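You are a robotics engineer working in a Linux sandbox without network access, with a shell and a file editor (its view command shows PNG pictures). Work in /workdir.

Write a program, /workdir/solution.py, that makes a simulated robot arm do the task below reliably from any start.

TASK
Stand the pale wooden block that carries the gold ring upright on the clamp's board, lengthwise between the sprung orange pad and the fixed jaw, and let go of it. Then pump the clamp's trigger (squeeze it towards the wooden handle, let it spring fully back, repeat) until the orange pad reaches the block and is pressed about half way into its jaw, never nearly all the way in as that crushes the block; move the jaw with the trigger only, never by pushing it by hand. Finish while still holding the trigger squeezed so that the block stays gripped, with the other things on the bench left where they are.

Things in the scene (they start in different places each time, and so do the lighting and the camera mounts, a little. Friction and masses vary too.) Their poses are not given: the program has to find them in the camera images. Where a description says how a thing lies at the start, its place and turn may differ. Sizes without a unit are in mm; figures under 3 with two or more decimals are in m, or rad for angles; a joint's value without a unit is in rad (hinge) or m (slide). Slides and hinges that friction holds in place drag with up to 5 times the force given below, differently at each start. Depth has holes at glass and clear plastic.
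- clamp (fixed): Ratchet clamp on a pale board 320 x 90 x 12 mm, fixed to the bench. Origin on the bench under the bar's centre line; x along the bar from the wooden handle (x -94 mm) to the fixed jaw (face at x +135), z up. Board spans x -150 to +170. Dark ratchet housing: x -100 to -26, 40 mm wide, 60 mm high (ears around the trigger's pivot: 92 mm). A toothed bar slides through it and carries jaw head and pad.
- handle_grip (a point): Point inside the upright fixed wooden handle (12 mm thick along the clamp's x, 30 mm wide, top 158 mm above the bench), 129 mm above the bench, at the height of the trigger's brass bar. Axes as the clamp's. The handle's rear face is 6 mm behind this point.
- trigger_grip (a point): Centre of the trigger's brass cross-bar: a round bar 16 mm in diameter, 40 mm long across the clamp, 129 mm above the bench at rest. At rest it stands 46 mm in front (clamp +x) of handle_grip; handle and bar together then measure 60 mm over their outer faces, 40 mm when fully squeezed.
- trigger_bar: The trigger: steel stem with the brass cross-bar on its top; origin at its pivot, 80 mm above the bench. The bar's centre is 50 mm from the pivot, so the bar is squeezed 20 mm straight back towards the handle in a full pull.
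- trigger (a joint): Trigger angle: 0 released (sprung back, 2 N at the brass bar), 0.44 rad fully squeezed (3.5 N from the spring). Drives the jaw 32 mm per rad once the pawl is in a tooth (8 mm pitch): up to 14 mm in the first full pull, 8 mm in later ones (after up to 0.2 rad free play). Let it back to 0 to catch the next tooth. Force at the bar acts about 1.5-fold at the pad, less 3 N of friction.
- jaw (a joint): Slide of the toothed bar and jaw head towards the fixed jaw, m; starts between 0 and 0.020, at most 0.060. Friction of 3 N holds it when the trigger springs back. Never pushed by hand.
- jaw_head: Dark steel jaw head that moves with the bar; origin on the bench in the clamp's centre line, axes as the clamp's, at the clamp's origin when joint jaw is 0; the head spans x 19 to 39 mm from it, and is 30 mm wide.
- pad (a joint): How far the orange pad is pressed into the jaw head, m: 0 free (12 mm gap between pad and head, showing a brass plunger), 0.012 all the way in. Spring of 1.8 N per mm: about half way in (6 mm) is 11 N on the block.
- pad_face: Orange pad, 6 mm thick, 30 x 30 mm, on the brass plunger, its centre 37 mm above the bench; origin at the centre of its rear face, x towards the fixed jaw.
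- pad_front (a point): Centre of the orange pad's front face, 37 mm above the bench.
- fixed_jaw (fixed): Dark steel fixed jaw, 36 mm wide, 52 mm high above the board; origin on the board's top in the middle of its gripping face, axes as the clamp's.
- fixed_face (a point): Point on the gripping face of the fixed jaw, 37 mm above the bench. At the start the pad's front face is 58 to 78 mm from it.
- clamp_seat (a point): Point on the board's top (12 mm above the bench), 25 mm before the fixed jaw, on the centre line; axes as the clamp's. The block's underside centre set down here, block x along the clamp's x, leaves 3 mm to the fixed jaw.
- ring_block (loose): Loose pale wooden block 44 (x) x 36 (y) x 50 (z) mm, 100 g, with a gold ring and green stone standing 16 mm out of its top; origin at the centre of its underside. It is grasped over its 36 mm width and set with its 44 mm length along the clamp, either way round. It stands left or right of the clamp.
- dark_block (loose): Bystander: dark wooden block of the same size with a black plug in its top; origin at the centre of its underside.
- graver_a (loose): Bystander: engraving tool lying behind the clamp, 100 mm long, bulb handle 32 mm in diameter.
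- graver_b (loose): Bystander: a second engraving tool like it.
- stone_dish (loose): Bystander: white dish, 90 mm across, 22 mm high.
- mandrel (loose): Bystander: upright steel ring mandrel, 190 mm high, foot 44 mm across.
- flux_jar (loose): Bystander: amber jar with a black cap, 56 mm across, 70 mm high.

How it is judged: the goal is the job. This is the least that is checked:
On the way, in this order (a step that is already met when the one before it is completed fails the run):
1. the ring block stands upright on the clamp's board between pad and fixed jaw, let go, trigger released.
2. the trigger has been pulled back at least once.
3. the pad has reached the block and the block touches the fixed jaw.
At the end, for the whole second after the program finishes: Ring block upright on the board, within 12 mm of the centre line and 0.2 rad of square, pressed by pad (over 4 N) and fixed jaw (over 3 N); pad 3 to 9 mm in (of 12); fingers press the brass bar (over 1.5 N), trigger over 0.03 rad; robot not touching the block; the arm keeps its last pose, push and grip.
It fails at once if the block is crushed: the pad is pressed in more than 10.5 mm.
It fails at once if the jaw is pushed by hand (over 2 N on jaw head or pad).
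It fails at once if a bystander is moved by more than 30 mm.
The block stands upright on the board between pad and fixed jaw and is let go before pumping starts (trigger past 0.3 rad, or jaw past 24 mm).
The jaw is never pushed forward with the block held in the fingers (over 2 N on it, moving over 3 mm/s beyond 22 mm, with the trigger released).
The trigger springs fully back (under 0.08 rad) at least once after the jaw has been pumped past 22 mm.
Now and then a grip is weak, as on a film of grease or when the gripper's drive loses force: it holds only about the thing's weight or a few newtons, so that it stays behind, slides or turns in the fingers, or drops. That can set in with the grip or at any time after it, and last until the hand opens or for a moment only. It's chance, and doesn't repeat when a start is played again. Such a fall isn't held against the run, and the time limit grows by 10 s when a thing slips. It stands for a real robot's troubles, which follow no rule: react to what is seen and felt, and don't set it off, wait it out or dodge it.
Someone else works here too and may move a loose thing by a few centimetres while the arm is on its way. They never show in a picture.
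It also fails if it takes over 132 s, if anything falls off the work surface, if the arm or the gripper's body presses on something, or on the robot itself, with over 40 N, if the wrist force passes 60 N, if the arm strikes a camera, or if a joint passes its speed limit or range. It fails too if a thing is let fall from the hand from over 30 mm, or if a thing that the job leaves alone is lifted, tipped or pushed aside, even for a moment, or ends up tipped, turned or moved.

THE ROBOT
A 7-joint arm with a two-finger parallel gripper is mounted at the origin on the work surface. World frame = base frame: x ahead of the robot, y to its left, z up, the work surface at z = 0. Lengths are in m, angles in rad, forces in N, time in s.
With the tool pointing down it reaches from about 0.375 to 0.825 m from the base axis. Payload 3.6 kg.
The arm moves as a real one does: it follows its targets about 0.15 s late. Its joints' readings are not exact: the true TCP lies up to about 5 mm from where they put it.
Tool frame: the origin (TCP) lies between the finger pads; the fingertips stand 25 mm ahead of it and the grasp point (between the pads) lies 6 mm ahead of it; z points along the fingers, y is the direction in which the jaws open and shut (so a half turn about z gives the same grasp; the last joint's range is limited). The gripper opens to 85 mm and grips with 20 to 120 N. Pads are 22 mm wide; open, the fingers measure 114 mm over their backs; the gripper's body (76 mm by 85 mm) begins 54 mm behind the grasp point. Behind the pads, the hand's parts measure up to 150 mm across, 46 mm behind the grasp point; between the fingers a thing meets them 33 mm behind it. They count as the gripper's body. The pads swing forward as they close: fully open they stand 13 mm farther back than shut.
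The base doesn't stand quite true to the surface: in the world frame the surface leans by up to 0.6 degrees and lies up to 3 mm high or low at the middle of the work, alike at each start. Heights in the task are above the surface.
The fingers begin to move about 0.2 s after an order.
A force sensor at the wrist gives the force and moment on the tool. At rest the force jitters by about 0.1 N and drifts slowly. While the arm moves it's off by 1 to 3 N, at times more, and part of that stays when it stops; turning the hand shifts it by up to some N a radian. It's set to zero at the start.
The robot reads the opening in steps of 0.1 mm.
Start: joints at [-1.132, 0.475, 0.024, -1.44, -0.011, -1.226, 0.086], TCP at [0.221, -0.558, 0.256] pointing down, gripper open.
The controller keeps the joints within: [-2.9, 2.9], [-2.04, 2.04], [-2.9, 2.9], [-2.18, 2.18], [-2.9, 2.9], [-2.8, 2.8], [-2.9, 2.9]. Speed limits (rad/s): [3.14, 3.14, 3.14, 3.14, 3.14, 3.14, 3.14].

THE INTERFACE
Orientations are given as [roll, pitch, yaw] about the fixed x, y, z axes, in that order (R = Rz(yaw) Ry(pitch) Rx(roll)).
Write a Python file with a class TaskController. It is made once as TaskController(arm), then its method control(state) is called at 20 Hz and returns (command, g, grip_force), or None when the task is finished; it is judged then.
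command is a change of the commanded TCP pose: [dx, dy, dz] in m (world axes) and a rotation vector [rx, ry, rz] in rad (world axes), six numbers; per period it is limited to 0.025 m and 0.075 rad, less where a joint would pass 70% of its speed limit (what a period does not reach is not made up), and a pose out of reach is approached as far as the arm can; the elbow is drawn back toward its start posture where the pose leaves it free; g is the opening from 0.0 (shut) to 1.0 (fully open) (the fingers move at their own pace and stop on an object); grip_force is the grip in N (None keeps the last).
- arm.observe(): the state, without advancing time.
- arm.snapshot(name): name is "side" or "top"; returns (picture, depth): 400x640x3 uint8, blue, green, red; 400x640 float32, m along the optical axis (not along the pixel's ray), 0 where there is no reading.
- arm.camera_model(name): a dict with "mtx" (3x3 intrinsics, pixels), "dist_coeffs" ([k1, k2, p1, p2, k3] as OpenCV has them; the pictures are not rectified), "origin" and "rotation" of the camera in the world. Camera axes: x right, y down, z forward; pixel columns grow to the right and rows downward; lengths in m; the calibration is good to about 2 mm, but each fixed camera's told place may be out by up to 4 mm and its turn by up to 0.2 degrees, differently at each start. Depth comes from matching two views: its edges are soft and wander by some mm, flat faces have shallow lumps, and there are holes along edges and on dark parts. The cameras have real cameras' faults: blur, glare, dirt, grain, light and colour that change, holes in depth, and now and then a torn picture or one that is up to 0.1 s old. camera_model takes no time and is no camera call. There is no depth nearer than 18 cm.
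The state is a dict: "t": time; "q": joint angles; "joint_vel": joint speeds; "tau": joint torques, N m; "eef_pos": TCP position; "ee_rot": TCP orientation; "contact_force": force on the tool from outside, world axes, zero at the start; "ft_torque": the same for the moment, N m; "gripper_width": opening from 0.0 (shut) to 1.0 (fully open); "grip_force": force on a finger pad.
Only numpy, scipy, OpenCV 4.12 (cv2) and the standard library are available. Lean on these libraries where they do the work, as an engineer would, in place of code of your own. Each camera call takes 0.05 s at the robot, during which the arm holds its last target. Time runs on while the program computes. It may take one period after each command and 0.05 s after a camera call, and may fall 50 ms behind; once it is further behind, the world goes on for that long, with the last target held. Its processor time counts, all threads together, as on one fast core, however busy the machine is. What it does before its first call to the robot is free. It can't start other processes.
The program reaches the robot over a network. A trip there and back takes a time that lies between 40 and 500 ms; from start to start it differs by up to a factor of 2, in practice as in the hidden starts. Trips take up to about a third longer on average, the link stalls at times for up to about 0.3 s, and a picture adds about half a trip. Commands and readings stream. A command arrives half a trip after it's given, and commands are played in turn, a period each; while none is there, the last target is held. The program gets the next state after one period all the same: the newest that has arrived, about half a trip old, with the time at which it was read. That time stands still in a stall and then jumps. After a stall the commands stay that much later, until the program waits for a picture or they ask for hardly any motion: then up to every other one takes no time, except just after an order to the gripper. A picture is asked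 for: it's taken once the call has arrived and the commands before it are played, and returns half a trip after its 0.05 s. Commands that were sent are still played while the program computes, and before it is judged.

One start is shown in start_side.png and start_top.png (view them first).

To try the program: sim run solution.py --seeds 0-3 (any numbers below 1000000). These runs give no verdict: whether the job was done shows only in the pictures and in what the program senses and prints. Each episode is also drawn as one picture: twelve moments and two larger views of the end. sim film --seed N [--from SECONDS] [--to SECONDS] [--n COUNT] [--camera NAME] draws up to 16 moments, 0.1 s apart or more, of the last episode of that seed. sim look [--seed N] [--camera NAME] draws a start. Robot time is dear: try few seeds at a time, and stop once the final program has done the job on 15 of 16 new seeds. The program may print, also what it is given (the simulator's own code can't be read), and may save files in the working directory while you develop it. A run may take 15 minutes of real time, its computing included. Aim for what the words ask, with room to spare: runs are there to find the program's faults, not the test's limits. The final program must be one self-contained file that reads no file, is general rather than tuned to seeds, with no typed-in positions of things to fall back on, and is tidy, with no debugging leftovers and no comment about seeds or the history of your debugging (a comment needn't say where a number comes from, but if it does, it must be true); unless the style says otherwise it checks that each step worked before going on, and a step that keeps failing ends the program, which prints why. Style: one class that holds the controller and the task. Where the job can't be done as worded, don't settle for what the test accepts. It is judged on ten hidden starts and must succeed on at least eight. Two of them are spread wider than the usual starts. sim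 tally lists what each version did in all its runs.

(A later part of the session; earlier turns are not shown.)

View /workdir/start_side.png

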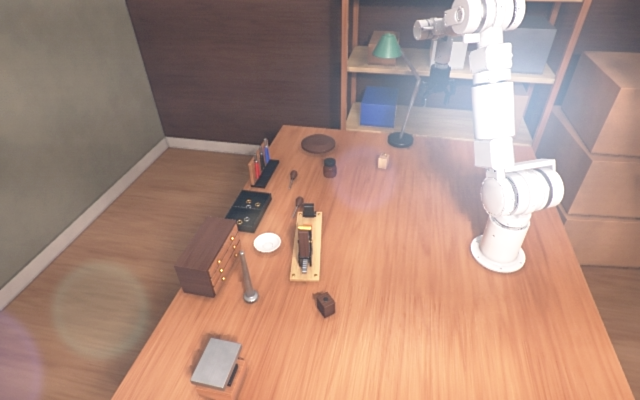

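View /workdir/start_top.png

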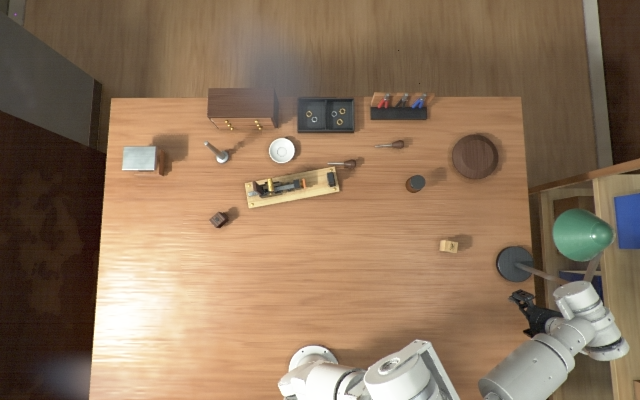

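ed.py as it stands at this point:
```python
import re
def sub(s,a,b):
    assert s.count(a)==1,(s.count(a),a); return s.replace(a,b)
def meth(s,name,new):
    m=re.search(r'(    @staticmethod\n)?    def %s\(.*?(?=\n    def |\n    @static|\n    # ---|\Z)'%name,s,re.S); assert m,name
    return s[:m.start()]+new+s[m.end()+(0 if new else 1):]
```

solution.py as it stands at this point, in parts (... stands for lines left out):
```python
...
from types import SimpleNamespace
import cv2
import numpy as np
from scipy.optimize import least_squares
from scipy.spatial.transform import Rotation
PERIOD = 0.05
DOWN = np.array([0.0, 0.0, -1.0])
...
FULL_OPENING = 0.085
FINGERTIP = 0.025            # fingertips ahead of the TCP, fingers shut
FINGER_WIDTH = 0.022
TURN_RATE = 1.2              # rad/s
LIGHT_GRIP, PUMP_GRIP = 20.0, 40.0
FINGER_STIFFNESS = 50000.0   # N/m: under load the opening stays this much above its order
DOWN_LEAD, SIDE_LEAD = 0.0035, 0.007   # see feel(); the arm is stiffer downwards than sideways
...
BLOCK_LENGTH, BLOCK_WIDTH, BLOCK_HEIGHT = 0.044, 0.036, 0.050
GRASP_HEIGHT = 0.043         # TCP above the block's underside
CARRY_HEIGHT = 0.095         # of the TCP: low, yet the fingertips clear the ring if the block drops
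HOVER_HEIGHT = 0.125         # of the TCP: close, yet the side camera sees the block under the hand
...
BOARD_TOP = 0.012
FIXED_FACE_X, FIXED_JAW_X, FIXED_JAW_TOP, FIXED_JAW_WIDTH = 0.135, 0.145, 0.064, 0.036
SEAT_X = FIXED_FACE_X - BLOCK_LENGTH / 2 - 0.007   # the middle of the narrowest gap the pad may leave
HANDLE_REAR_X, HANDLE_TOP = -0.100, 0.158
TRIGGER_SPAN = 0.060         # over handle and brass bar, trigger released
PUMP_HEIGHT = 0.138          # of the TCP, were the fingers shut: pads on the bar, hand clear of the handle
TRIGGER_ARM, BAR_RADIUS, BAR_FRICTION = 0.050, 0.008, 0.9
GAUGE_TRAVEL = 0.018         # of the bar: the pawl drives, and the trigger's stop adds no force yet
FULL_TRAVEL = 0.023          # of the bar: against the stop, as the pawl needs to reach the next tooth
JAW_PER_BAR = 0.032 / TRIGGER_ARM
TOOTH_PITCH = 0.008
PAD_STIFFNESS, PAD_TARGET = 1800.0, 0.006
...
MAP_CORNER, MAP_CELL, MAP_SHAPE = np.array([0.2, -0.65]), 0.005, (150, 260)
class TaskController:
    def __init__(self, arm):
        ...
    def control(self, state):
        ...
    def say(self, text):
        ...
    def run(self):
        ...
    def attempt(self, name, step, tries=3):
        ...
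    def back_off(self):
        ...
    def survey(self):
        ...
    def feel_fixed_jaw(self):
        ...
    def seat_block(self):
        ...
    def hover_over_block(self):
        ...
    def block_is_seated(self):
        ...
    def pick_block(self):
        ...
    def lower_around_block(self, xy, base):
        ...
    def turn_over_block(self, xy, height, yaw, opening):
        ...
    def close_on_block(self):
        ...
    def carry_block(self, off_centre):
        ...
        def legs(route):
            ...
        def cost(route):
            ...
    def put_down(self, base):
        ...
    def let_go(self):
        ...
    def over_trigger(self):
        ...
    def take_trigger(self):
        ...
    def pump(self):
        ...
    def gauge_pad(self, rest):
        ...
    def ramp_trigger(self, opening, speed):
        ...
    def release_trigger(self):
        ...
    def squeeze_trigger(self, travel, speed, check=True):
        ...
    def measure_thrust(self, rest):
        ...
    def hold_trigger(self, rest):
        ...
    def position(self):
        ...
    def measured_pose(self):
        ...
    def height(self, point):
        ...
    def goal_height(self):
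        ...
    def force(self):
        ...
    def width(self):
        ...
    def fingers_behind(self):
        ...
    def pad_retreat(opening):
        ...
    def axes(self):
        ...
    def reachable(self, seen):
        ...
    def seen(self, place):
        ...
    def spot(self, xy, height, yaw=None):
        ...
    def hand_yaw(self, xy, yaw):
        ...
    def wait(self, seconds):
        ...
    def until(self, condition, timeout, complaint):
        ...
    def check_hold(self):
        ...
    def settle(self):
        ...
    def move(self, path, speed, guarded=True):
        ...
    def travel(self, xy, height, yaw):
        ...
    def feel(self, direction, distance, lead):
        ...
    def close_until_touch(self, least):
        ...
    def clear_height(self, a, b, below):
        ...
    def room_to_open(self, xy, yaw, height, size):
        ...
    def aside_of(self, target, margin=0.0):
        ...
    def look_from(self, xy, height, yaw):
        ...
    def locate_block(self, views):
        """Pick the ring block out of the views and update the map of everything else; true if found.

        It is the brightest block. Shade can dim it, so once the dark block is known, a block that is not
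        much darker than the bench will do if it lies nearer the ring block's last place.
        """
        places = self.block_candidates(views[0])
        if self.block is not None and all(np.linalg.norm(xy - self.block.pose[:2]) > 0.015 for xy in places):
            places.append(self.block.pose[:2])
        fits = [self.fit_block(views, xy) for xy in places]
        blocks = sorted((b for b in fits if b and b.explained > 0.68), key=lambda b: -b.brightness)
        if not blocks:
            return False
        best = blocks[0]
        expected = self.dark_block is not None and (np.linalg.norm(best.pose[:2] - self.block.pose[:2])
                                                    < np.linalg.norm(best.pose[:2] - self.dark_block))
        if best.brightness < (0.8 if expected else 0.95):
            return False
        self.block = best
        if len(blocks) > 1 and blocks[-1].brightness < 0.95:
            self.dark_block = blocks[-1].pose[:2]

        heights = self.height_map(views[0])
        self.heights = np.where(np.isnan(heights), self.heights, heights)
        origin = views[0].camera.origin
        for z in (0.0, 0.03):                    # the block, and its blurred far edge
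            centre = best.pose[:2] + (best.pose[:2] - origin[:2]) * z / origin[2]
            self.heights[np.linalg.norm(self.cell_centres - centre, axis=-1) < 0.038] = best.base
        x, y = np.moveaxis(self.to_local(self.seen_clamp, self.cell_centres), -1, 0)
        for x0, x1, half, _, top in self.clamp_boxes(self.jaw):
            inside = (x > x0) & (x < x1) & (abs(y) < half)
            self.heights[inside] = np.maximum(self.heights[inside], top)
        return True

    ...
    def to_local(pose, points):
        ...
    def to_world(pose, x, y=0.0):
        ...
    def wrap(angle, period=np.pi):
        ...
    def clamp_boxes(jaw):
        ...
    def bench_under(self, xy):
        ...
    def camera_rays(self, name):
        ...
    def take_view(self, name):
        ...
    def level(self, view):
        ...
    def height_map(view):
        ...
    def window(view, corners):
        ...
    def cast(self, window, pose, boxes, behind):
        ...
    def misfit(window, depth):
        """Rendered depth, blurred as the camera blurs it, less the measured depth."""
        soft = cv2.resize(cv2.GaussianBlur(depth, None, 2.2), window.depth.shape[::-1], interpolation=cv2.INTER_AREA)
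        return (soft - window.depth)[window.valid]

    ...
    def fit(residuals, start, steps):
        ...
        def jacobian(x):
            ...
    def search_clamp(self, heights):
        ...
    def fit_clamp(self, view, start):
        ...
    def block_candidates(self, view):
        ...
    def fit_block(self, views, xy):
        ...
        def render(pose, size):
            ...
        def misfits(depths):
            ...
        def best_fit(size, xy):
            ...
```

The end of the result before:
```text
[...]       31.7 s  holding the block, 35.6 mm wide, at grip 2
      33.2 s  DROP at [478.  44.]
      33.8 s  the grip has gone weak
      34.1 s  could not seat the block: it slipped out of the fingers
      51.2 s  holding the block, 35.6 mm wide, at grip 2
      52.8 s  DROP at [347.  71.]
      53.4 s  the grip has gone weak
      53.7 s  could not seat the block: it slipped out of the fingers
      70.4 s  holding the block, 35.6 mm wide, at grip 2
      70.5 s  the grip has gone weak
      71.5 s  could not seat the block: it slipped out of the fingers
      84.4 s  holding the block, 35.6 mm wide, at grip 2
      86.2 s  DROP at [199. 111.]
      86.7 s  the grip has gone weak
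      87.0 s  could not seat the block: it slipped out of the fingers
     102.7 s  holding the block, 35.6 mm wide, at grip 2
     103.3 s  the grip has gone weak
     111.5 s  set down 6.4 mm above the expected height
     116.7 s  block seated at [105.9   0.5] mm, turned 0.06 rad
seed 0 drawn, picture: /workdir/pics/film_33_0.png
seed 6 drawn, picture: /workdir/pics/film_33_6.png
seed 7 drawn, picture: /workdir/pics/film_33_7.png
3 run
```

```bash
cd /workdir; mv data/run_* data/old; sed -n 1,620p solution.py
```

```text
"""Stand the ring block in the ratchet clamp and pump the trigger until the pad is half way in.

The cameras find the clamp and the block by fitting box models to the depth pictures. The fingers then
feel the fixed jaw to tie the clamp to the arm's own coordinates, centre the block by gripping it both
ways, and set it down. To pump, they pinch handle and brass bar together: the opening gives the
trigger's travel, and the force beyond the clamp's own drag gives the pad's.

Lengths are in m, forces in N. A pose is (x, y, yaw) and a height is above the bench. "Seen" places are
in the top camera's coordinates. Steps that take time are generators that yield once per control
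period, and raise RuntimeError when their check fails.
"""
from types import SimpleNamespace

import cv2
import numpy as np
from scipy.optimize import least_squares
from scipy.spatial.transform import Rotation

PERIOD = 0.05
DOWN = np.array([0.0, 0.0, -1.0])

# Hand
FULL_OPENING = 0.085
FINGERTIP = 0.025            # fingertips ahead of the TCP, fingers shut
FINGER_WIDTH = 0.022
TURN_RATE = 1.2              # rad/s
LIGHT_GRIP, PUMP_GRIP = 20.0, 40.0
FINGER_STIFFNESS = 50000.0   # N/m: under load the opening stays this much above its order
DOWN_LEAD, SIDE_LEAD = 0.0035, 0.007   # see feel(); the arm is stiffer downwards than sideways

# Block
BLOCK_LENGTH, BLOCK_WIDTH, BLOCK_HEIGHT = 0.044, 0.036, 0.050
GRASP_HEIGHT = 0.043         # TCP above the block's underside
CARRY_HEIGHT = 0.095         # of the TCP: low, yet the fingertips clear the ring if the block drops
HOVER_HEIGHT = 0.125         # of the TCP: close, yet the side camera sees the block under the hand

# Clamp, in its own frame
BOARD_TOP = 0.012
FIXED_FACE_X, FIXED_JAW_X, FIXED_JAW_TOP, FIXED_JAW_WIDTH = 0.135, 0.145, 0.064, 0.036
SEAT_X = FIXED_FACE_X - BLOCK_LENGTH / 2 - 0.007   # the middle of the narrowest gap the pad may leave
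HANDLE_REAR_X, HANDLE_TOP = -0.100, 0.158
TRIGGER_SPAN = 0.060         # over handle and brass bar, trigger released
PUMP_HEIGHT = 0.138          # of the TCP, were the fingers shut: pads on the bar, hand clear of the handle
TRIGGER_ARM, BAR_RADIUS, BAR_FRICTION = 0.050, 0.008, 0.9
GAUGE_TRAVEL = 0.018         # of the bar: the pawl drives, and the trigger's stop adds no force yet
FULL_TRAVEL = 0.023          # of the bar: against the stop, as the pawl needs to reach the next tooth
JAW_PER_BAR = 0.032 / TRIGGER_ARM
TOOTH_PITCH = 0.008
PAD_STIFFNESS, PAD_TARGET = 1800.0, 0.006

# Map of the bench
MAP_CORNER, MAP_CELL, MAP_SHAPE = np.array([0.2, -0.65]), 0.005, (150, 260)


class TaskController:
    def __init__(self, arm):
        self.arm = arm
        self.cell_centres = MAP_CORNER + (np.stack(np.indices(MAP_SHAPE), -1) + 0.5) * MAP_CELL
        self.cameras = {name: self.camera_rays(name) for name in ("top", "side")}
        self.state = None
        self.goal = None                 # commanded x, y, z, yaw
        self.sent = None                 # position and rotation commanded so far
        self.opening, self.grip = FULL_OPENING, LIGHT_GRIP
        self.holding = False
        self.grip_was_weak = False
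        self.placed = False              # the hand has set the block on its seat
        self.seen_clamp = None           # the clamp's pose as seen,
        self.clamp = None                # and in the arm's coordinates
        self.jaw = None                  # the jaw's slide at the start, as seen
        self.bench = np.zeros(3)         # z = bench . (x, y, 1) in the arm's coordinates
        self.heights = None              # map of what stands on the bench, the ring block left out
        self.block = None
        self.dark_block = None           # where the other block was seen
        self.handle_x = None             # the handle's rear face along the clamp, as felt
        self.drag = None                 # thrust that moves the free jaw
        self.deepest = 0.0               # farthest the pad has been gauged to be in
        self.task = self.run()

    def control(self, state):
        self.state = state
        if self.goal is None:
            self.goal = np.array([*state["eef_pos"], state["ee_rot"][2]])
            self.sent = self.measured_pose()
        try:
            next(self.task)
        except StopIteration:
            return None
        position = self.sent[0] + np.clip(self.goal[:3] - self.sent[0], -0.0144, 0.0144)
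        rotation = Rotation.from_euler("xyz", [np.pi, 0, self.goal[3]])
        command = np.r_[position - self.sent[0], (rotation * self.sent[1].inv()).as_rotvec()]
        self.sent = position, rotation
        return command, self.opening / FULL_OPENING, self.grip

    def say(self, text):
        print(f"{self.state['t']:6.1f} s  {text}")

    # ------------------------------------------------------------------ the task

    def run(self):
        try:
            yield from self.attempt("survey the bench", self.survey)
            yield from self.move([self.goal * [0.85, 0.85, 1, 1]], 0.2)   # draw in, away from the bench's edge
            yield from self.attempt("feel the fixed jaw", self.feel_fixed_jaw)
            yield from self.attempt("seat the block", self.seat_block, tries=5)
            yield from self.attempt("take the trigger", self.take_trigger)
            yield from self.pump()
        except RuntimeError as error:
            self.say(f"giving up: {error}")

    def attempt(self, name, step, tries=3):
        for failures in range(tries):
            try:
                if failures and self.clamp is not None:
                    yield from self.back_off()
                return (yield from step())
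            except RuntimeError as error:
                self.say(f"could not {name}: {error}")
        raise RuntimeError(f"failed {tries} times to {name}")

    def back_off(self):
        """After a failed step: put down whatever is held, and raise the open hand."""
        if self.holding:
            yield from self.put_down(self.bench_under(self.seen(self.goal)))
        self.opening = min(max(self.width() + 0.015, 0.05), FULL_OPENING)
        yield from self.wait(0.4)
        yield from self.move([self.spot(self.goal[:2], max(self.goal_height() + 0.01, 0.11))], 0.1, guarded=False)

    def survey(self):
        """Find the clamp and the ring block, and bring the side camera into line with the top one."""
        views = [self.take_view(name) for name in ("top", "side")]
        self.bench += np.mean([self.level(view) for view in views], 0)
        from_top, from_side = map(self.height_map, views)
        rough = self.search_clamp(np.where(np.isnan(from_top), from_side, from_top))
        if rough is None:
            raise RuntimeError("no clamp in sight")
        top, side = (self.fit_clamp(view, np.r_[rough, 0.01]) for view in views)
        if np.linalg.norm(top[:2] - side[:2]) > 0.025 or abs(top[2] - side[2]) > 0.08:
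            raise RuntimeError("the cameras disagree about the clamp")
        self.cameras["side"].origin[:2] += top[:2] - side[:2]
        self.seen_clamp = np.r_[top[:2], 0.75 * top[2] + 0.25 * side[2]]
        self.jaw = np.clip(top[3], 0.0, 0.02)
        self.heights = np.zeros(MAP_SHAPE)
        if not self.locate_block(views):
            raise RuntimeError("no pale block in sight")
        self.clamp = np.r_[0.6 * top[:2] + 0.4 * side[:2], self.seen_clamp[2]]
        self.say(f"clamp at {self.clamp.round(3)}, jaw at {self.jaw * 1e3:.0f} mm, block at {self.block.pose.round(3)}")
        yield

    def feel_fixed_jaw(self):
        """Correct the clamp's place and the bench's height by touching the fixed jaw's side, top and face."""
        along, across = self.axes()
        guess = self.clamp.copy()
        over_jaw = self.to_world(self.clamp, FIXED_JAW_X)
        self.opening = 0.068
        yield from self.travel(over_jaw, 0.11, self.hand_yaw(over_jaw, self.clamp[2]))
        yield from self.move([self.spot(over_jaw, FIXED_JAW_TOP + 0.006)], 0.1)
        yield from self.settle()
        touch = yield from self.close_until_touch(FIXED_JAW_WIDTH - 0.004)
        centre = touch.position + across * np.sign(touch.force @ across) * (touch.width - FIXED_JAW_WIDTH) / 2
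        self.clamp[:2] += across[:2] * self.to_local(self.clamp, centre)[1]

        over_jaw = self.to_world(self.clamp, FIXED_JAW_X)
        self.opening = 0.068
        yield from self.wait(0.3)
        yield from self.move([self.spot(over_jaw, FIXED_JAW_TOP + FINGERTIP + 0.009)], 0.1, guarded=False)
        self.opening = 0.0
        yield from self.until(lambda: self.width() < 0.002, 3.0, "the fingers did not shut")
        top = yield from self.feel(DOWN, 0.022, DOWN_LEAD)
        if top is None:
            raise RuntimeError("its top is not where it was seen")
        rise = top[2] - self.spot(over_jaw, FIXED_JAW_TOP + FINGERTIP)[2]
        self.bench[2] += rise

        in_gap = self.to_world(self.clamp, FIXED_FACE_X - FINGER_WIDTH / 2 - 0.014)
        yield from self.move([self.spot(over_jaw, FIXED_JAW_TOP + FINGERTIP + 0.009),
                              self.spot(in_gap, FIXED_JAW_TOP + FINGERTIP + 0.007),
                              self.spot(in_gap, FIXED_JAW_TOP + FINGERTIP - 0.012)], 0.07, guarded=False)
        yield from self.settle()
        face = yield from self.feel(along, 0.032, SIDE_LEAD)
        if face is None:
            raise RuntimeError("its face is not where it was seen")
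        self.clamp[:2] += along[:2] * (self.to_local(self.clamp, face)[0] + FINGER_WIDTH / 2 - FIXED_FACE_X)
        self.say(f"felt the clamp {(np.r_[self.to_local(guess, self.clamp), rise] * 1e3).round(1)} mm from where it was seen")
        yield from self.move([self.spot(in_gap, FIXED_JAW_TOP + FINGERTIP - 0.005), self.spot(in_gap, 0.11)], 0.1,
                             guarded=False)

    def seat_block(self):
        self.opening = FULL_OPENING
        if not (yield from self.hover_over_block()):
            self.say("the block is not under the hand, looking again")
            yield from self.look_from(*self.aside_of(self.reachable(self.block.pose)))
        if not self.block_is_seated():
            self.placed = False
            off_centre = yield from self.pick_block()
            yield from self.carry_block(off_centre)
            yield from self.put_down(BOARD_TOP)
            self.placed = True
            yield from self.move([self.spot(self.goal[:2], HOVER_HEIGHT)], 0.15, guarded=False)
            yield from self.look_from(*self.over_trigger())
            if not self.block_is_seated():
                raise RuntimeError("it does not stand square between pad and fixed jaw")
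        self.say(f"block seated at {(self.to_local(self.seen_clamp, self.block.pose) * 1e3).round(1)} mm, "
                 f"turned {self.wrap(self.block.pose[2] - self.seen_clamp[2], np.pi / 2):.2f} rad")

    def hover_over_block(self):
        """Go to just above the block; true if the side camera shows it still standing on the bench there."""
        if self.block.base or not self.block.upright:
            return False
        xy = self.reachable(self.block.pose)
        yield from self.travel(xy, HOVER_HEIGHT, self.hand_yaw(xy, self.block.pose[2] + np.pi / 2))
        yield from self.wait(0.25)
        found = self.fit_block([self.take_view("side")], self.block.pose[:2])
        yield
        return (found is not None and found.explained > 0.6
                and np.linalg.norm(found.pose[:2] - self.block.pose[:2]) < 0.009)

    def block_is_seated(self):
        """The hand sets the block more exactly than the cameras see it, so this only looks for mishaps."""
        x, y = self.to_local(self.seen_clamp, self.block.pose)
        turn = self.wrap(self.block.pose[2] - self.seen_clamp[2], np.pi / 2)
        return self.placed and self.block.upright and abs(x - SEAT_X) < 0.012 and abs(y) < 0.011 and abs(turn) < 0.4

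    def pick_block(self):
        """Grip the block over its length to centre it, where there is room, then over its width.

        Returns how far the block's centre lies from the TCP along the tool's x axis.
        """
        block = self.block
        if not block.upright:
            raise RuntimeError("it has fallen over")
        xy, height = self.reachable(block.pose), block.base + GRASP_HEIGHT
        yaw = block.pose[2]
        if block.base:                           # on the board, only a grip across the clamp fits
            yaw = self.clamp[2] + self.wrap(yaw - self.clamp[2], np.pi / 2)
        centring = not block.base and self.room_to_open(xy, yaw + np.pi / 2, height, BLOCK_LENGTH) is not None
        yaw, size = (yaw + np.pi / 2, BLOCK_LENGTH) if centring else (yaw, BLOCK_WIDTH)
        centre = None
        for grips in range(3):
            opening = self.room_to_open(xy, yaw, height, size)
            if opening is None:
                raise RuntimeError("there is no room for the fingers")
            yaw = self.hand_yaw(xy, yaw)
            if grips == 0:
                self.opening = opening
                yield from self.travel(xy, height + 0.055, yaw)
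                yield from self.lower_around_block(xy, block.base)
            else:
                yield from self.turn_over_block(xy, height, yaw, opening)
            width = yield from self.close_on_block()
            yaw += np.pi / 2
            if abs(width - BLOCK_LENGTH) < 0.003:
                centre, size = self.position(), BLOCK_WIDTH
            elif abs(width - BLOCK_WIDTH) > 0.003:
                break
            elif centre is None and centring and self.room_to_open(xy, yaw, height, BLOCK_LENGTH):
                size = BLOCK_LENGTH              # the cameras took its width for its length
            else:
                self.holding, self.grip_was_weak = True, False
                self.say(f"holding the block, {width * 1e3:.1f} mm wide, at grip {grips + 1}")
                return 0.0 if centre is None else self.to_local(np.r_[self.position()[:2], self.goal[3]], centre)[0]
        raise RuntimeError(f"the fingers closed to {width * 1e3:.1f} mm")

    def lower_around_block(self, xy, base):
        """Go down, feeling the way while the fingertips pass the block's top."""
        level = base + BLOCK_HEIGHT + FINGERTIP - self.pad_retreat(self.opening)
        yield from self.move([self.spot(xy, level + 0.005)], 0.1)
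        yield from self.settle()
        if (yield from self.feel(DOWN, 0.010, DOWN_LEAD)) is not None:
            raise RuntimeError("a finger landed on it")
        yield from self.move([self.spot(xy, base + GRASP_HEIGHT)], 0.05)

    def turn_over_block(self, xy, height, yaw, opening):
        """Let go and turn the hand: in place if the fingers can swing round, else above the block."""
        free = all(self.room_to_open(xy, angle, height, BLOCK_LENGTH) == FULL_OPENING
                   for angle in np.linspace(self.goal[3], yaw, 7))
        clear = self.width() + 0.006
        self.opening = FULL_OPENING if free else clear + 0.006
        yield from self.until(lambda: self.width() > clear, 3.0, "the fingers did not open")
< truncated lines 279-323 >
..., yaw) for (a, b, height), first, last in zip(plan, yaws, yaws[1:])
                for xy, yaw in ((a, first), (b, last))]
        yield from self.move(path[:1], 0.08)
        yield from self.move(path[1:], 0.18)
        yield from self.settle()

    def put_down(self, base):
        """Lower the block until it is felt to stand, and let go.

        It may have slid down in the fingers, so the feeling starts early; in a weak grip it slides up
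        again unfelt, so the feeling ends just below where it must stand.
        """
        early = 0.032 if self.grip_was_weak else 0.016
        yield from self.move([self.spot(self.goal[:2], min(base + GRASP_HEIGHT + early, self.goal_height()))], 0.06,
                             guarded=False)
        yield from self.settle()
        yield from self.feel(DOWN, self.goal_height() - base - GRASP_HEIGHT + 0.006, DOWN_LEAD)
        self.say(f"set down {(self.height(self.position()) - base - GRASP_HEIGHT) * 1e3:.1f} mm above the expected height")
        self.let_go()
        yield from self.wait(0.2)
        self.opening = BLOCK_WIDTH + 0.024
        yield from self.until(lambda: self.width() > BLOCK_WIDTH + 0.01, 3.0, "the fingers did not open")

    def let_go(self):
        """Note that the block has left the hand, and expect it below."""
        self.holding = False
        self.block.pose = np.r_[self.seen(self.position()), self.state["ee_rot"][2]]
        self.block.base = self.bench_under(self.block.pose)

    def over_trigger(self):
        xy = self.to_world(self.clamp, HANDLE_REAR_X + TRIGGER_SPAN / 2)
        return xy, HANDLE_TOP + FINGERTIP + 0.02, self.hand_yaw(xy, self.clamp[2] + np.pi / 2)

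    def take_trigger(self):
        """Straddle handle and brass bar, and find the handle's rear face with the rear finger."""
        self.opening = 0.08
        xy, height, yaw = self.over_trigger()
        yield from self.travel(xy, height, yaw)
        off_centre = self.to_world(self.clamp, HANDLE_REAR_X + TRIGGER_SPAN / 2 + 0.005)
        height = PUMP_HEIGHT - self.pad_retreat(TRIGGER_SPAN)
        yield from self.move([self.spot(xy, height + 0.01), self.spot(off_centre, height)], 0.07)
        yield from self.settle()
        touch = yield from self.close_until_touch(TRIGGER_SPAN + 0.002)
        if touch.force @ self.axes()[0] > 0:
            raise RuntimeError("the bar was met before the handle")
        self.handle_x = self.to_local(self.clamp, touch.position)[0] - touch.width / 2
        self.say(f"felt the handle {(self.handle_x - HANDLE_REAR_X) * 1e3:.1f} mm from where it was expected")

    def pump(self):
        """Pull and release until the pad is half way in, and stay there.

        The first pull may be mostly free play. The second is still clear of the block and measures the
        clamp's own drag; from then on, any thrust beyond that drag is the pad's spring.
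        """
        self.grip = PUMP_GRIP
        for pull in range(1, 11):
            try:
                rest = yield from self.release_trigger()
                travel = (yield from self.gauge_pad(rest)) if pull > 1 else None
                if travel is None:
                    yield from self.squeeze_trigger(FULL_TRAVEL, 0.03)
                    continue
                yield from self.squeeze_trigger(travel, 0.008)
                yield from self.hold_trigger(rest)
                self.say(f"clamped on pull {pull}, holding the bar at {travel * 1e3:.1f} mm")
                return
            except RuntimeError as error:
                self.say(f"pull {pull} failed: {error}")
        raise RuntimeError("the pad does not come to press the block")

    def gauge_pad(self, rest):
        """Squeeze in steps that cannot crush the block, gauging the pad at each.

        Returns the bar travel that puts the pad half way in, or None if this tooth does not reach so far.
        """
        travel = GAUGE_TRAVEL
        if self.deepest > 0.001:
            travel -= (self.deepest + TOOTH_PITCH - PAD_TARGET) / JAW_PER_BAR
        while True:
            yield from self.squeeze_trigger(max(travel - 0.003, TRIGGER_SPAN - self.opening), 0.03, check=False)
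            yield from self.squeeze_trigger(travel, 0.008)
            thrust = yield from self.measure_thrust(rest)
            if self.drag is None and thrust > 1.5:
                self.drag = thrust
            pad = 0.0 if self.drag is None else max(thrust - self.drag, 0.0) / PAD_STIFFNESS
            self.deepest = max(self.deepest, pad)
            self.say(f"bar at {travel * 1e3:.1f} mm, thrust {thrust:.1f} N, pad {pad * 1e3:.1f} mm in")
            if pad > PAD_TARGET - 0.0007:
                return travel
            if travel >= GAUGE_TRAVEL:
                travel += max(PAD_TARGET - self.deepest, 0.0) / JAW_PER_BAR
                return travel if travel < FULL_TRAVEL else None
            travel = min(travel + max(PAD_TARGET - max(pad, self.deepest - 0.0015), 0.0007) / JAW_PER_BAR, GAUGE_TRAVEL)

    def ramp_trigger(self, opening, speed):
        """Change the opening, with the arm following so that the rear finger stays on the handle."""
        for self.opening in np.linspace(self.opening, opening, int(abs(opening - self.opening) / speed / PERIOD) + 2)[1:]:
            span = min(self.opening, TRIGGER_SPAN)
            xy = self.to_world(self.clamp, self.handle_x + span / 2 + 0.001)
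            self.goal += np.clip(self.spot(xy, PUMP_HEIGHT - self.pad_retreat(span)) - self.goal, -0.002, 0.002)
            yield

    def release_trigger(self):
        """Open until neither finger touches; returns the wrist sensor's reading without load."""
        yield from self.ramp_trigger(TRIGGER_SPAN + 0.010, 0.06)
        yield from self.until(lambda: self.width() > self.opening - 0.001 and self.state["grip_force"] < 0.2, 4.0,
                              "the trigger does not come free")
        forces = []
        for _ in range(5):
            yield
            forces.append(self.force())
        return np.median(forces, 0)

    def squeeze_trigger(self, travel, speed, check=True):
        yield from self.ramp_trigger(TRIGGER_SPAN - travel, speed)
        if check:
            yield from self.until(lambda: self.fingers_behind() < 0.0003, 2.2, "the fingers are too weak")

    def measure_thrust(self, rest):
        """The pawl's thrust on the jaw, from the force of the front finger on the brass bar.

        The pads report the mean of the two fingers' forces, and the wrist their difference.
        """
        pushes = []
        for _ in range(6):
            if self.fingers_behind() > 0.0006:
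                raise RuntimeError("the fingers gave way")
            pushes.append(self.state["grip_force"] + (self.force() - rest) @ self.axes()[0] / 2)
            yield
        travel = TRIGGER_SPAN - self.opening
        lever = BAR_RADIUS + 0.010 - travel      # of the pad's friction on the bar, about the pivot
        spring = 2.0 + 1.5 * travel / 0.020
        return (np.median(pushes) * (1 - BAR_FRICTION * lever / TRIGGER_ARM) - spring) / JAW_PER_BAR

    def hold_trigger(self, rest):
        thrust = yield from self.measure_thrust(rest)
        self.say(f"thrust {thrust:.1f} N against a drag of {self.drag:.1f} N")
        if thrust < self.drag + PAD_STIFFNESS * PAD_TARGET / 2:
            raise RuntimeError("the pad does not press")

    # ------------------------------------------------------------------ moving and feeling

    def position(self):
        return np.array(self.state["eef_pos"])

    def measured_pose(self):
        return self.position(), Rotation.from_euler("xyz", self.state["ee_rot"])

    def height(self, point):
        return point[2] - self.bench @ [*point[:2], 1]

    def goal_height(self):
        return self.height(self.goal)

    def force(self):
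        return np.array(self.state["contact_force"])

    def width(self):
        return self.state["gripper_width"] * FULL_OPENING

    def fingers_behind(self):
        """How much wider the fingers are than their order and their load account for."""
        return self.width() - self.opening - self.state["grip_force"] / FINGER_STIFFNESS

    @staticmethod
    def pad_retreat(opening):
        """How far the pads stand behind their place when shut."""
        return 0.013 * (opening / FULL_OPENING) ** 3

    def axes(self):
        """Unit vectors along and across the clamp."""
        c, s = np.cos(self.clamp[2]), np.sin(self.clamp[2])
        return np.array([c, s, 0.0]), np.array([-s, c, 0.0])

    def reachable(self, seen):
        """A seen place in the arm's coordinates."""
        return seen[:2] + self.clamp[:2] - self.seen_clamp[:2]

    def seen(self, place):
        """A place in the arm's coordinates as the top camera has it."""
        return place[:2] - self.clamp[:2] + self.seen_clamp[:2]

    def spot(self, xy, height, yaw=None):
        return np.array([*xy, self.bench @ [*xy, 1] + height, self.goal[3] if yaw is None else yaw])

    def hand_yaw(self, xy, yaw):
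        """Of the yaws that give the same grasp, the nearest that leaves the last joint within its range."""
        neutral = np.arctan2(xy[1], xy[0])
        options = neutral + self.wrap(yaw - neutral) + np.array([-np.pi, 0, np.pi])
        return min(options[abs(options - neutral) < 2.3], key=lambda option: abs(option - self.goal[3]))

    def wait(self, seconds):
        for _ in range(round(seconds / PERIOD)):
            yield

    def until(self, condition, timeout, complaint):
        deadline = self.state["t"] + timeout
        while not condition():
            if self.state["t"] > deadline:
                raise RuntimeError(complaint)
            yield

    def check_hold(self):
        """Fail if the block is gone; note a weak grip, after which it may hang lower."""
        if self.holding and self.width() < BLOCK_WIDTH - 0.008:
            self.let_go()
            raise RuntimeError("it slipped out of the fingers")
        if self.holding and not self.grip_was_weak and self.state["grip_force"] < 0.85 * LIGHT_GRIP:
            self.say("the grip has gone weak")
            self.grip_was_weak = True

    def settle(self):
        deadline = self.state["t"] + 4.0
        while (np.linalg.norm(self.position() - self.goal[:3]) > 0.002 or abs(np.array(self.state["joint_vel"])).max() > 0.04
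               or abs(self.wrap(self.state["ee_rot"][2] - self.goal[3], 2 * np.pi)) > 0.02):
            self.check_hold()
            if self.state["t"] > deadline or np.linalg.norm(self.force()) > 30.0:
                if np.linalg.norm(self.force()) < 10.0:      # nothing in the way: a command was cut short
                    self.sent = self.measured_pose()
                self.goal[:3] = self.position()
                raise RuntimeError("the arm did not arrive")
            yield

    def move(self, path, speed, guarded=True):
        """Stream a path of spots with rounded starts, stops and corners, without waiting for the arm."""
        path = np.array([self.goal, *path])
        steps = np.diff(path, axis=0)
        durations = np.maximum(np.linalg.norm(steps[:, :3], axis=1) / speed, abs(steps[:, 3]) / TURN_RATE)
        times = np.r_[0, np.cumsum(durations + 1e-6)]
        blend = 9 if speed > 0.12 else 5
        clock = np.arange(2 - blend, times[-1] / PERIOD + blend) * PERIOD
        track = [np.convolve(np.interp(clock, times, column), np.ones(blend) / blend, "valid") for column in path.T]
        rest = self.force()
        for self.goal in np.transpose(track):
            yield
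            self.check_hold()
            if guarded and np.linalg.norm(self.force()) > max(np.linalg.norm(rest), 5.0) + 20.0:
                self.goal[:3] = self.position()
                raise RuntimeError("the hand ran into something")

    def travel(self, xy, height, yaw):
        """Take the empty hand over whatever stands in the way to a place, no lower than is clear there."""
        here = self.goal[:2].copy()
        height = max(height, self.clear_height(xy, xy, FINGERTIP))
        clear = max(height, self.clear_height(here, xy, FINGERTIP))
        rise = [self.spot(here, clear)] if self.goal_height() < clear else []
        yield from self.move([*rise, self.spot(xy, clear, yaw), self.spot(xy, height, yaw)], 0.28)

    def feel(self, direction, distance, lead):
        """Creep on until something is touched and return where, or None after `distance`.

        The target never runs more than `lead` ahead of the newest reading, which bounds the force
        however slow the link is.
        """
        start, rest, advance = self.goal[:3].copy(), self.force(), 0.0
        deadline = self.state["t"] + 4.0 + distance / 0.002
        while (rest - self.force()) @ direction < 4.0:
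            self.check_hold()
            reached = (self.position() - start) @ direction
            if reached > distance - 0.001:
                return None
            if self.state["t"] > deadline:
                raise RuntimeError("the arm does not move on")
            advance = max(advance, min(reached + lead, advance + 0.0007, distance + 0.001))
            self.goal[:3] = start + direction * advance
            yield
        self.goal[:3] = start + direction * ((self.position() - start) @ direction - 0.0015)
        return self.position()

    def close_until_touch(self, least):
        """Close slowly until a finger touches something."""
        rest = self.force()
        deadline = self.state["t"] + 7.0
        while self.state["grip_force"] < 1.2:
            if self.state["t"] > deadline or self.width() < least + 0.0005:
                raise RuntimeError("the fingers touched nothing")
            self.opening = min(self.opening, max(self.opening - 0.0007, self.width() - 0.010, least))
            yield
        return SimpleNamespace(position=self.position(), width=self.width(), force=self.force() - rest)

    # ------------------------------------------------------------------ room for the hand

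    def clear_height(self, a, b, below):
        """Lowest TCP height for going from a to b with something reaching `below` it."""
        cells = self.cell_centres - self.seen(a)
        leg = b - a
        along = np.clip(cells @ leg / max(leg @ leg, 1e-9), 0, 1)
        distance = np.linalg.norm(cells - along[..., None] * leg, axis=-1)
        return max(self.heights[distance < 0.07].max(initial=0.0) + below + 0.02,
                   self.heights[distance < 0.095].max(initial=0.0) - 0.005)

    def room_to_open(self, xy, yaw, height, size):
        """Widest opening with which the hand fits round a thing of that size, or None."""
        x, y = abs(np.moveaxis(self.to_local(np.r_[self.seen(xy), yaw], self.cell_centres), -1, 0))
        for opening in np.arange(FULL_OPENING, size + 0.011, -0.006):
            fingers = (x < 0.016) & (y < opening / 2 + 0.02)
            links = (x < 0.024) & (y < opening / 2 + 0.038)
            body = np.hypot(x, y) < 0.055
```

```bash
cd /workdir; python3 - <<'E'
from ed import *
s=open('solution.py').read()
s=sub(s,"""        self.say(f"clamp at {self.clamp.round(3)}, jaw at {self.jaw * 1e3:.0f} mm, block at {self.block.pose.round(3)}")
        yield
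""","""        yield
        self.say(f"clamp at {self.clamp.round(3)}, jaw at {self.jaw * 1e3:.0f} mm, block at {self.block.pose.round(3)}")
""")
s=sub(s,"""        self.say(f"felt the clamp {(np.r_[self.to_local(guess, self.clamp), rise] * 1e3).round(1)} mm from where it was seen")
""","""        shift = np.r_[self.to_local(guess, self.clamp), rise]
        self.say(f"felt the clamp {(shift * 1e3).round(1)} mm from where it was seen")
""")
s=sub(s,"""        self.say(f"set down {(self.height(self.position()) - base - GRASP_HEIGHT) * 1e3:.1f} mm above the expected height")
""","""        above = self.height(self.position()) - base - GRASP_HEIGHT
        self.say(f"set down {above * 1e3:.1f} mm above the expected height")
""")
s=sub(s,"""        for self.opening in np.linspace(self.opening, opening, int(abs(opening - self.opening) / speed / PERIOD) + 2)[1:]:
            span = min(self.opening, TRIGGER_SPAN)
""","""        periods = int(abs(opening - self.opening) / speed / PERIOD) + 1
        for step in np.linspace(self.opening, opening, periods + 1)[1:]:
            self.opening = step
            span = min(step, TRIGGER_SPAN)
""")
s=sub(s,"""        for self.goal in np.transpose(track):
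            yield""","""        for spot in np.transpose(track):
            self.goal = spot
            yield""")
s=sub(s,"""            travel = min(travel + max(PAD_TARGET - max(pad, self.deepest - 0.0015), 0.0007) / JAW_PER_BAR, GAUGE_TRAVEL)
""","""            missing = PAD_TARGET - max(pad, self.deepest - 0.0015)   # in the pawl's free play the pad reads 0
            travel = min(travel + max(missing, 0.0007) / JAW_PER_BAR, GAUGE_TRAVEL)
""")
s=sub(s,"""            yield from self.squeeze_trigger(max(travel - 0.003, TRIGGER_SPAN - self.opening), 0.03, check=False)
""","""            yield from self.ramp_trigger(min(TRIGGER_SPAN - travel + 0.003, self.opening), 0.03)
""")
s=meth(s,'squeeze_trigger','''    def squeeze_trigger(self, travel, speed):
        yield from self.ramp_trigger(TRIGGER_SPAN - travel, speed)
        yield from self.until(lambda: self.fingers_behind() < 0.0003, 2.5, "the fingers are too weak")
''')
s=meth(s,'settle','''    def arrived(self):
        turn = self.wrap(self.state["ee_rot"][2] - self.goal[3], 2 * np.pi)
        return (np.linalg.norm(self.position() - self.goal[:3]) < 0.002 and abs(turn) < 0.02
                and np.abs(self.state["joint_vel"]).max() < 0.04)

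    def settle(self):
        deadline = self.state["t"] + 5.5
        while not self.arrived():
            self.check_hold()
            if self.state["t"] > deadline or np.linalg.norm(self.force()) > 30.0:
                if np.linalg.norm(self.force()) < 10.0:      # nothing in the way: a command was cut short
                    self.sent = self.measured_pose()
                self.goal[:3] = self.position()
                raise RuntimeError("the arm did not arrive")
            yield
''')
s=meth(s,'room_to_open','''    def room_to_open(self, xy, yaw, height, size):
        """Widest opening with which the hand fits round a thing of that size, or None."""
        x, y = abs(np.moveaxis(self.to_local(np.r_[self.seen(xy), yaw], self.cell_centres), -1, 0))
        for opening in np.arange(FULL_OPENING, size + 0.011, -0.006):
            parts = (((x < 0.016) & (y < opening / 2 + 0.019), self.pad_retreat(size) - FINGERTIP),   # fingers
                     ((x < 0.024) & (y < opening / 2 + 0.028), 0.015),                                # their links
                     ((x < 0.024) & (y < opening / 2 + 0.040), 0.033),                                # knuckles
                     (np.hypot(x, y) < 0.055, 0.040))                                                 # body
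            if all(self.heights[under].max(initial=0.0) < height + lowest for under, lowest in parts):
                return opening
        return None
''')
s=sub(s,"""        self.heights = np.where(np.isnan(heights), self.heights, heights)
""","""        heights = np.where(np.isnan(heights), self.heights, heights)
        self.heights = np.where(heights < 0.03, np.minimum(heights, median_filter(heights, 3)), heights)
""")
s=sub(s,"from scipy.optimize","from scipy.ndimage import median_filter\nfrom scipy.optimize")
s=sub(s,"# draw in, away from the bench's edge","# away from things at the bench's edge")
s=sub(s,"""        soft = cv2.resize(cv2.GaussianBlur(depth, None, 2.2), window.depth.shape[::-1], interpolation=cv2.INTER_AREA)""","""        soft = cv2.resize(cv2.GaussianBlur(depth, None, 2.2), window.depth.shape[::-1], interpolation=cv2.INTER_AREA)""")
open('solution.py','w').write(s)
E
awk 'length>120{print FILENAME": "FNR": "$0}' solution.py; sed -n '/def locate_block/,/---- geometry/p' solution.py; sed -n '/def close_on_block/,/def put_down/p' solution.py
```

```text
solution.py: 830:             score = sum(cv2.filter2D(layer, -1, np.float32(np.sign(model - level) * mask), borderType=cv2.BORDER_CONSTANT)
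    def locate_block(self, views):
        """Pick the ring block out of the views and update the map of everything else; true if found.

        It is the brightest block. Shade can dim it, so once the dark block is known, a block that is not
        much darker than the bench will do if it lies nearer the ring block's last place.
        """
        places = self.block_candidates(views[0])
        if self.block is not None and all(np.linalg.norm(xy - self.block.pose[:2]) > 0.015 for xy in places):
            places.append(self.block.pose[:2])
        fits = [self.fit_block(views, xy) for xy in places]
        blocks = sorted((b for b in fits if b and b.explained > 0.68), key=lambda b: -b.brightness)
        if not blocks:
            return False
        best = blocks[0]
        expected = self.dark_block is not None and (np.linalg.norm(best.pose[:2] - self.block.pose[:2])
                                                    < np.linalg.norm(best.pose[:2] - self.dark_block))
        if best.brightness < (0.8 if expected else 0.95):
            return False
        self.block = best
        if len(blocks) > 1 and blocks[-1].brightness < 0.95:
            self.dark_block = blocks[-1].pose[:2]

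        heights = self.height_map(views[0])
        heights = np.where(np.isnan(heights), self.heights, heights)
        self.heights = np.where(heights < 0.03, np.minimum(heights, median_filter(heights, 3)), heights)
        origin = views[0].camera.origin
        for z in (0.0, 0.03):                    # the block, and its blurred far edge
            centre = best.pose[:2] + (best.pose[:2] - origin[:2]) * z / origin[2]
            self.heights[np.linalg.norm(self.cell_centres - centre, axis=-1) < 0.038] = best.base
        x, y = np.moveaxis(self.to_local(self.seen_clamp, self.cell_centres), -1, 0)
        for x0, x1, half, _, top in self.clamp_boxes(self.jaw):
            inside = (x > x0) & (x < x1) & (abs(y) < half)
            self.heights[inside] = np.maximum(self.heights[inside], top)
        return True

    # ------------------------------------------------------------------ geometry
    def close_on_block(self):
        yield from self.wait(0.3)
        self.opening = 0.0
        widths = []
        deadline = self.state["t"] + 3.5
        while self.state["t"] < deadline:
            yield
            widths.append(self.width())
            if widths[-1] < 0.025 or (self.state["grip_force"] > LIGHT_GRIP / 2 and np.ptp(widths[-5:]) < 0.0003):
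                return widths[-1]
        raise RuntimeError(f"the grip stays weak, {self.state['grip_force']:.0f} N")

    def carry_block(self, off_centre):
        """Take the block to above its seat by the lowest route, so that a slip does it little harm."""
        start, seat = self.goal[:2].copy(), self.to_world(self.clamp, SEAT_X)
        seat_yaw = self.hand_yaw(seat, self.clamp[2])
        seat = self.to_world(np.r_[seat, seat_yaw], -off_centre)
        x = self.to_local(self.clamp, start)[0]
        routes = [[start, seat]]
        for y in (-0.12, 0.12):
            gate = self.to_world(self.clamp, SEAT_X, y)
            routes += [[start, gate, seat], [start, self.to_world(self.clamp, x, y), gate, seat]]

        def legs(route):
            return [(a, b, max(self.clear_height(a, b, GRASP_HEIGHT + 0.005), CARRY_HEIGHT))
                    for a, b in zip(route, route[1:])]

        def cost(route):
            radii = np.linalg.norm(np.concatenate([np.linspace(a, b) for a, b in zip(route, route[1:])]), axis=1)
            if len(route) > 2 and (radii.min() < 0.385 or radii.max() > 0.8):
                return np.inf
            return sum(np.linalg.norm(b - a) * height ** 2 for a, b, height in legs(route))

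        plan = legs(min(routes, key=cost))
        yaws = [self.goal[3]] + [seat_yaw] * len(plan)
        path = [self.spot(xy, height, yaw) for (a, b, height), first, last in zip(plan, yaws, yaws[1:])
                for xy, yaw in ((a, first), (b, last))]
        yield from self.move(path[:1], 0.08)
        yield from self.move(path[1:], 0.18)
        yield from self.settle()

    def put_down(self, base):
```

```bash
cd /workdir; python3 - <<'E'
from ed import *
s=open('solution.py').read()
s=sub(s,"""            score = sum(cv2.filter2D(layer, -1, np.float32(np.sign(model - level) * mask), borderType=cv2.BORDER_CONSTANT)
""","""            score = sum(cv2.filter2D(layer, -1, np.sign(model - level) * mask, borderType=cv2.BORDER_CONSTANT)
""")
open('solution.py','w').write(s)
E
sim run solution.py --seeds 100-107 | tee r1.txt
```

```text
seed 100: ran (99.4 s, 1.63 s of it while the program computed)
  peaks (forces smoothed over 0.04 s; joint_speed as a share of its limit): {'wrist_N': 18.39, 'joint_speed': 0.42}
  printed:
       1.8 s  clamp at [ 0.612 -0.065 -1.797], jaw at 12 mm, block at [0.541 0.316 0.23 ]
      16.2 s  felt the clamp [ 0.1 -2.4 -1.3] mm from where it was seen
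      29.0 s  holding the block, 35.6 mm wide, at grip 2
      30.1 s  the grip has gone weak
      30.3 s  could not seat the block: it slipped out of the fingers
      33.6 s  the block is not under the hand, looking again
      47.8 s  could not seat the block: the grip stays weak, 3 N
      62.5 s  holding the block, 35.6 mm wide, at grip 2
      73.2 s  set down 1.2 mm above the expected height
      78.5 s  block seated at [105.2   2.5] mm, turned 0.05 rad
      82.5 s  felt the handle 0.7 mm from where it was expected
      88.5 s  bar at 18.0 mm, thrust 11.9 N, pad 0.0 mm in
      92.6 s  bar at 18.0 mm, thrust 12.4 N, pad 0.3 mm in
      96.7 s  bar at 18.0 mm, thrust 20.2 N, pad 4.6 mm in
      97.8 s  thrust 24.0 N against a drag of 11.9 N
      97.8 s  clamped on pull 4, holding the bar at 20.2 mm
seed 101: ran (67.45 s, 0.93 s of it while the program computed)
  peaks (forces smoothed over 0.04 s; joint_speed as a share of its limit): {'wrist_N': 24.61, 'joint_speed': 0.3}
  printed:
       1.7 s  clamp at [ 0.521  0.02  -1.532], jaw at 17 mm, block at [0.389 0.244 1.412]
      17.2 s  felt the clamp [-0.2 -3.4  0.4] mm from where it was seen
      32.1 s  holding the block, 35.6 mm wide, at grip 2
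      44.2 s  set down -0.5 mm above the expected height
      49.8 s  block seated at [103.6   2.8] mm, turned 0.08 rad
      54.1 s  felt the handle 1.1 mm from where it was expected
      60.3 s  bar at 18.0 mm, thrust 6.7 N, pad 0.0 mm in
      64.7 s  bar at 18.0 mm, thrust 15.2 N, pad 4.7 mm in
      65.8 s  thrust 20.5 N against a drag of 6.7 N
      65.8 s  clamped on pull 3, holding the bar at 20.0 mm
seed 102: ran (71.14 s, 1.29 s of it while the program computed)
  peaks (forces smoothed over 0.04 s; joint_speed as a share of its limit): {'wrist_N': 27.48, 'joint_speed': 0.33}; upsets: ['ring_block was moved 26 mm at 3.8 s']
  printed:
       1.4 s  clamp at [ 0.517  0.055 -1.675], jaw at 6 mm, block at [ 0.511 -0.323  2.348]
      16.2 s  felt the clamp [ 5.  -5.8 -1.9] mm from where it was seen
      19.1 s  the block is not under the hand, looking again
      31.9 s  holding the block, 35.6 mm wide, at grip 2
      41.0 s  set down 1.7 mm above the expected height
      46.3 s  block seated at [107.9  -0.2] mm, turned 0.06 rad
      50.3 s  felt the handle 1.0 mm from where it was expected
      56.3 s  bar at 18.0 mm, thrust 8.1 N, pad 0.0 mm in
      60.3 s  bar at 18.0 mm, thrust 8.3 N, pad 0.1 mm in
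      64.4 s  bar at 18.0 mm, thrust 8.6 N, pad 0.3 mm in
      68.5 s  bar at 18.0 mm, thrust 16.8 N, pad 4.8 mm in
      69.5 s  thrust 18.6 N against a drag of 8.1 N
      69.5 s  clamped on pull 5, holding the bar at 19.9 mm
seed 103: ran (72.18 s, 1.68 s of it while the program computed)
  peaks (forces smoothed over 0.04 s; joint_speed as a share of its limit): {'wrist_N': 24.58, 'joint_speed': 0.46}; upsets: ['ring_block was moved 18 mm at 4.8 s']
  printed:
       2.1 s  clamp at [ 0.631 -0.005 -1.388], jaw at 14 mm, block at [ 0.624 -0.279  1.058]
      19.0 s  felt the clamp [ 8.6 -4.4 -1. ] mm from where it was seen
      21.8 s  the block is not under the hand, looking again
      35.3 s  holding the block, 35.7 mm wide, at grip 2
      44.3 s  set down -0.1 mm above the expected height
      49.8 s  block seated at [ 1.014e+02 -1.000e-01] mm, turned -0.22 rad
      54.5 s  felt the handle 0.9 mm from where it was expected
      60.7 s  bar at 18.0 mm, thrust 11.7 N, pad 0.0 mm in
      64.9 s  bar at 18.0 mm, thrust 11.9 N, pad 0.1 mm in
      69.3 s  bar at 18.0 mm, thrust 19.9 N, pad 4.5 mm in
      70.5 s  thrust 23.7 N against a drag of 11.7 N
      70.5 s  clamped on pull 4, holding the bar at 20.3 mm
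seed 104: ran (65.03 s, 1.12 s of it while the program computed)
  peaks (forces smoothed over 0.04 s; joint_speed as a share of its limit): {'wrist_N': 20.62, 'joint_speed': 0.33}
  printed:
       1.6 s  clamp at [ 0.613  0.025 -1.76 ], jaw at 20 mm, block at [0.503 0.335 2.356]
      16.1 s  felt the clamp [4.6 1.4 0.8] mm from where it was seen
      31.6 s  holding the block, 35.6 mm wide, at grip 2
      43.1 s  set down 0.0 mm above the expected height
      48.3 s  block seated at [108.   -1.3] mm, turned -0.00 rad
      52.3 s  felt the handle 0.7 mm from where it was expected
      58.4 s  bar at 18.0 mm, thrust 4.9 N, pad 0.0 mm in
      62.4 s  bar at 18.0 mm, thrust 13.7 N, pad 4.9 mm in
      63.4 s  thrust 15.5 N against a drag of 4.9 N
      63.4 s  clamped on pull 3, holding the bar at 19.8 mm
seed 105: ran (71.22 s, 1.51 s of it while the program computed)
  peaks (forces smoothed over 0.04 s; joint_speed as a share of its limit): {'wrist_N': 30.85, 'joint_speed': 0.33}; upsets: ['ring_block was moved 29 mm at 18.2 s']
  printed:
       1.7 s  clamp at [ 0.625  0.065 -1.567], jaw at 13 mm, block at [ 0.461 -0.417  1.783]
      16.0 s  felt the clamp [ 3.5 -5.4  2.4] mm from where it was seen
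      19.4 s  the block is not under the hand, looking again
      34.9 s  holding the block, 35.7 mm wide, at grip 2
      44.6 s  set down -0.3 mm above the expected height
      49.9 s  block seated at [103.3  -1. ] mm, turned 0.01 rad
      54.2 s  felt the handle 0.8 mm from where it was expected
      60.2 s  bar at 18.0 mm, thrust 12.3 N, pad 0.0 mm in
      64.3 s  bar at 18.0 mm, thrust 12.2 N, pad 0.0 mm in
      68.4 s  bar at 18.0 mm, thrust 20.2 N, pad 4.4 mm in
      69.6 s  thrust 24.4 N against a drag of 12.3 N
      69.6 s  clamped on pull 4, holding the bar at 20.5 mm
seed 106: ran (84.39 s, 1.13 s of it while the program computed)
  peaks (forces smoothed over 0.04 s; joint_speed as a share of its limit): {'wrist_N': 32.03, 'joint_speed': 0.43}
  printed:
       2.1 s  clamp at [ 0.57  -0.025 -1.586], jaw at 5 mm, block at [0.587 0.39  2.804]
      19.3 s  felt the clamp [ 0.6 -5.5 -0.8] mm from where it was seen
      36.4 s  holding the block, 35.6 mm wide, at grip 2
      49.9 s  set down 0.3 mm above the expected height
      55.9 s  block seated at [1.094e+02 1.000e-01] mm, turned 0.09 rad
      60.5 s  felt the handle 0.9 mm from where it was expected
      67.6 s  bar at 18.0 mm, thrust 3.9 N, pad 0.0 mm in
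      72.2 s  bar at 18.0 mm, thrust 4.3 N, pad 0.2 mm in
      76.8 s  bar at 18.0 mm, thrust 4.3 N, pad 0.3 mm in
      81.5 s  bar at 18.0 mm, thrust 13.3 N, pad 5.2 mm in
      82.6 s  thrust 15.1 N against a drag of 3.9 N
      82.6 s  clamped on pull 5, holding the bar at 19.2 mm
seed 107: ran (64.48 s, 0.99 s of it while the program computed)
  peaks (forces smoothed over 0.04 s; joint_speed as a share of its limit): {'wrist_N': 24.64, 'joint_speed': 0.42}
  printed:
       1.5 s  clamp at [ 0.621  0.013 -1.463], jaw at 10 mm, block at [0.431 0.277 1.154]
      16.3 s  felt the clamp [ 0.4 -2.5  0.9] mm from where it was seen
      29.4 s  holding the block, 35.6 mm wide, at grip 2
      38.8 s  set down 0.6 mm above the expected height
      44.0 s  block seated at [107.5   2.3] mm, turned -0.08 rad
      47.8 s  felt the handle 0.9 mm from where it was expected
      53.6 s  bar at 18.0 mm, thrust 12.1 N, pad 0.0 mm in
      57.6 s  bar at 18.0 mm, thrust 12.4 N, pad 0.1 mm in
      61.8 s  bar at 18.0 mm, thrust 20.2 N, pad 4.5 mm in
      62.9 s  thrust 26.0 N against a drag of 12.1 N
      62.9 s  clamped on pull 4, holding the bar at 20.4 mm
seed 100 drawn, picture: /workdir/pics/film_41_100.png
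seed 101 drawn, picture: /workdir/pics/film_41_101.png
seed 102 drawn, picture: /workdir/pics/film_41_102.png
seed 103 drawn, picture: /workdir/pics/film_41_103.png
seed 104 drawn, picture: /workdir/pics/film_41_104.png
seed 105 drawn, picture: /workdir/pics/film_41_105.png
seed 106 drawn, picture: /workdir/pics/film_41_106.png
seed 107 drawn, picture: /workdir/pics/film_41_107.png
8 run
```

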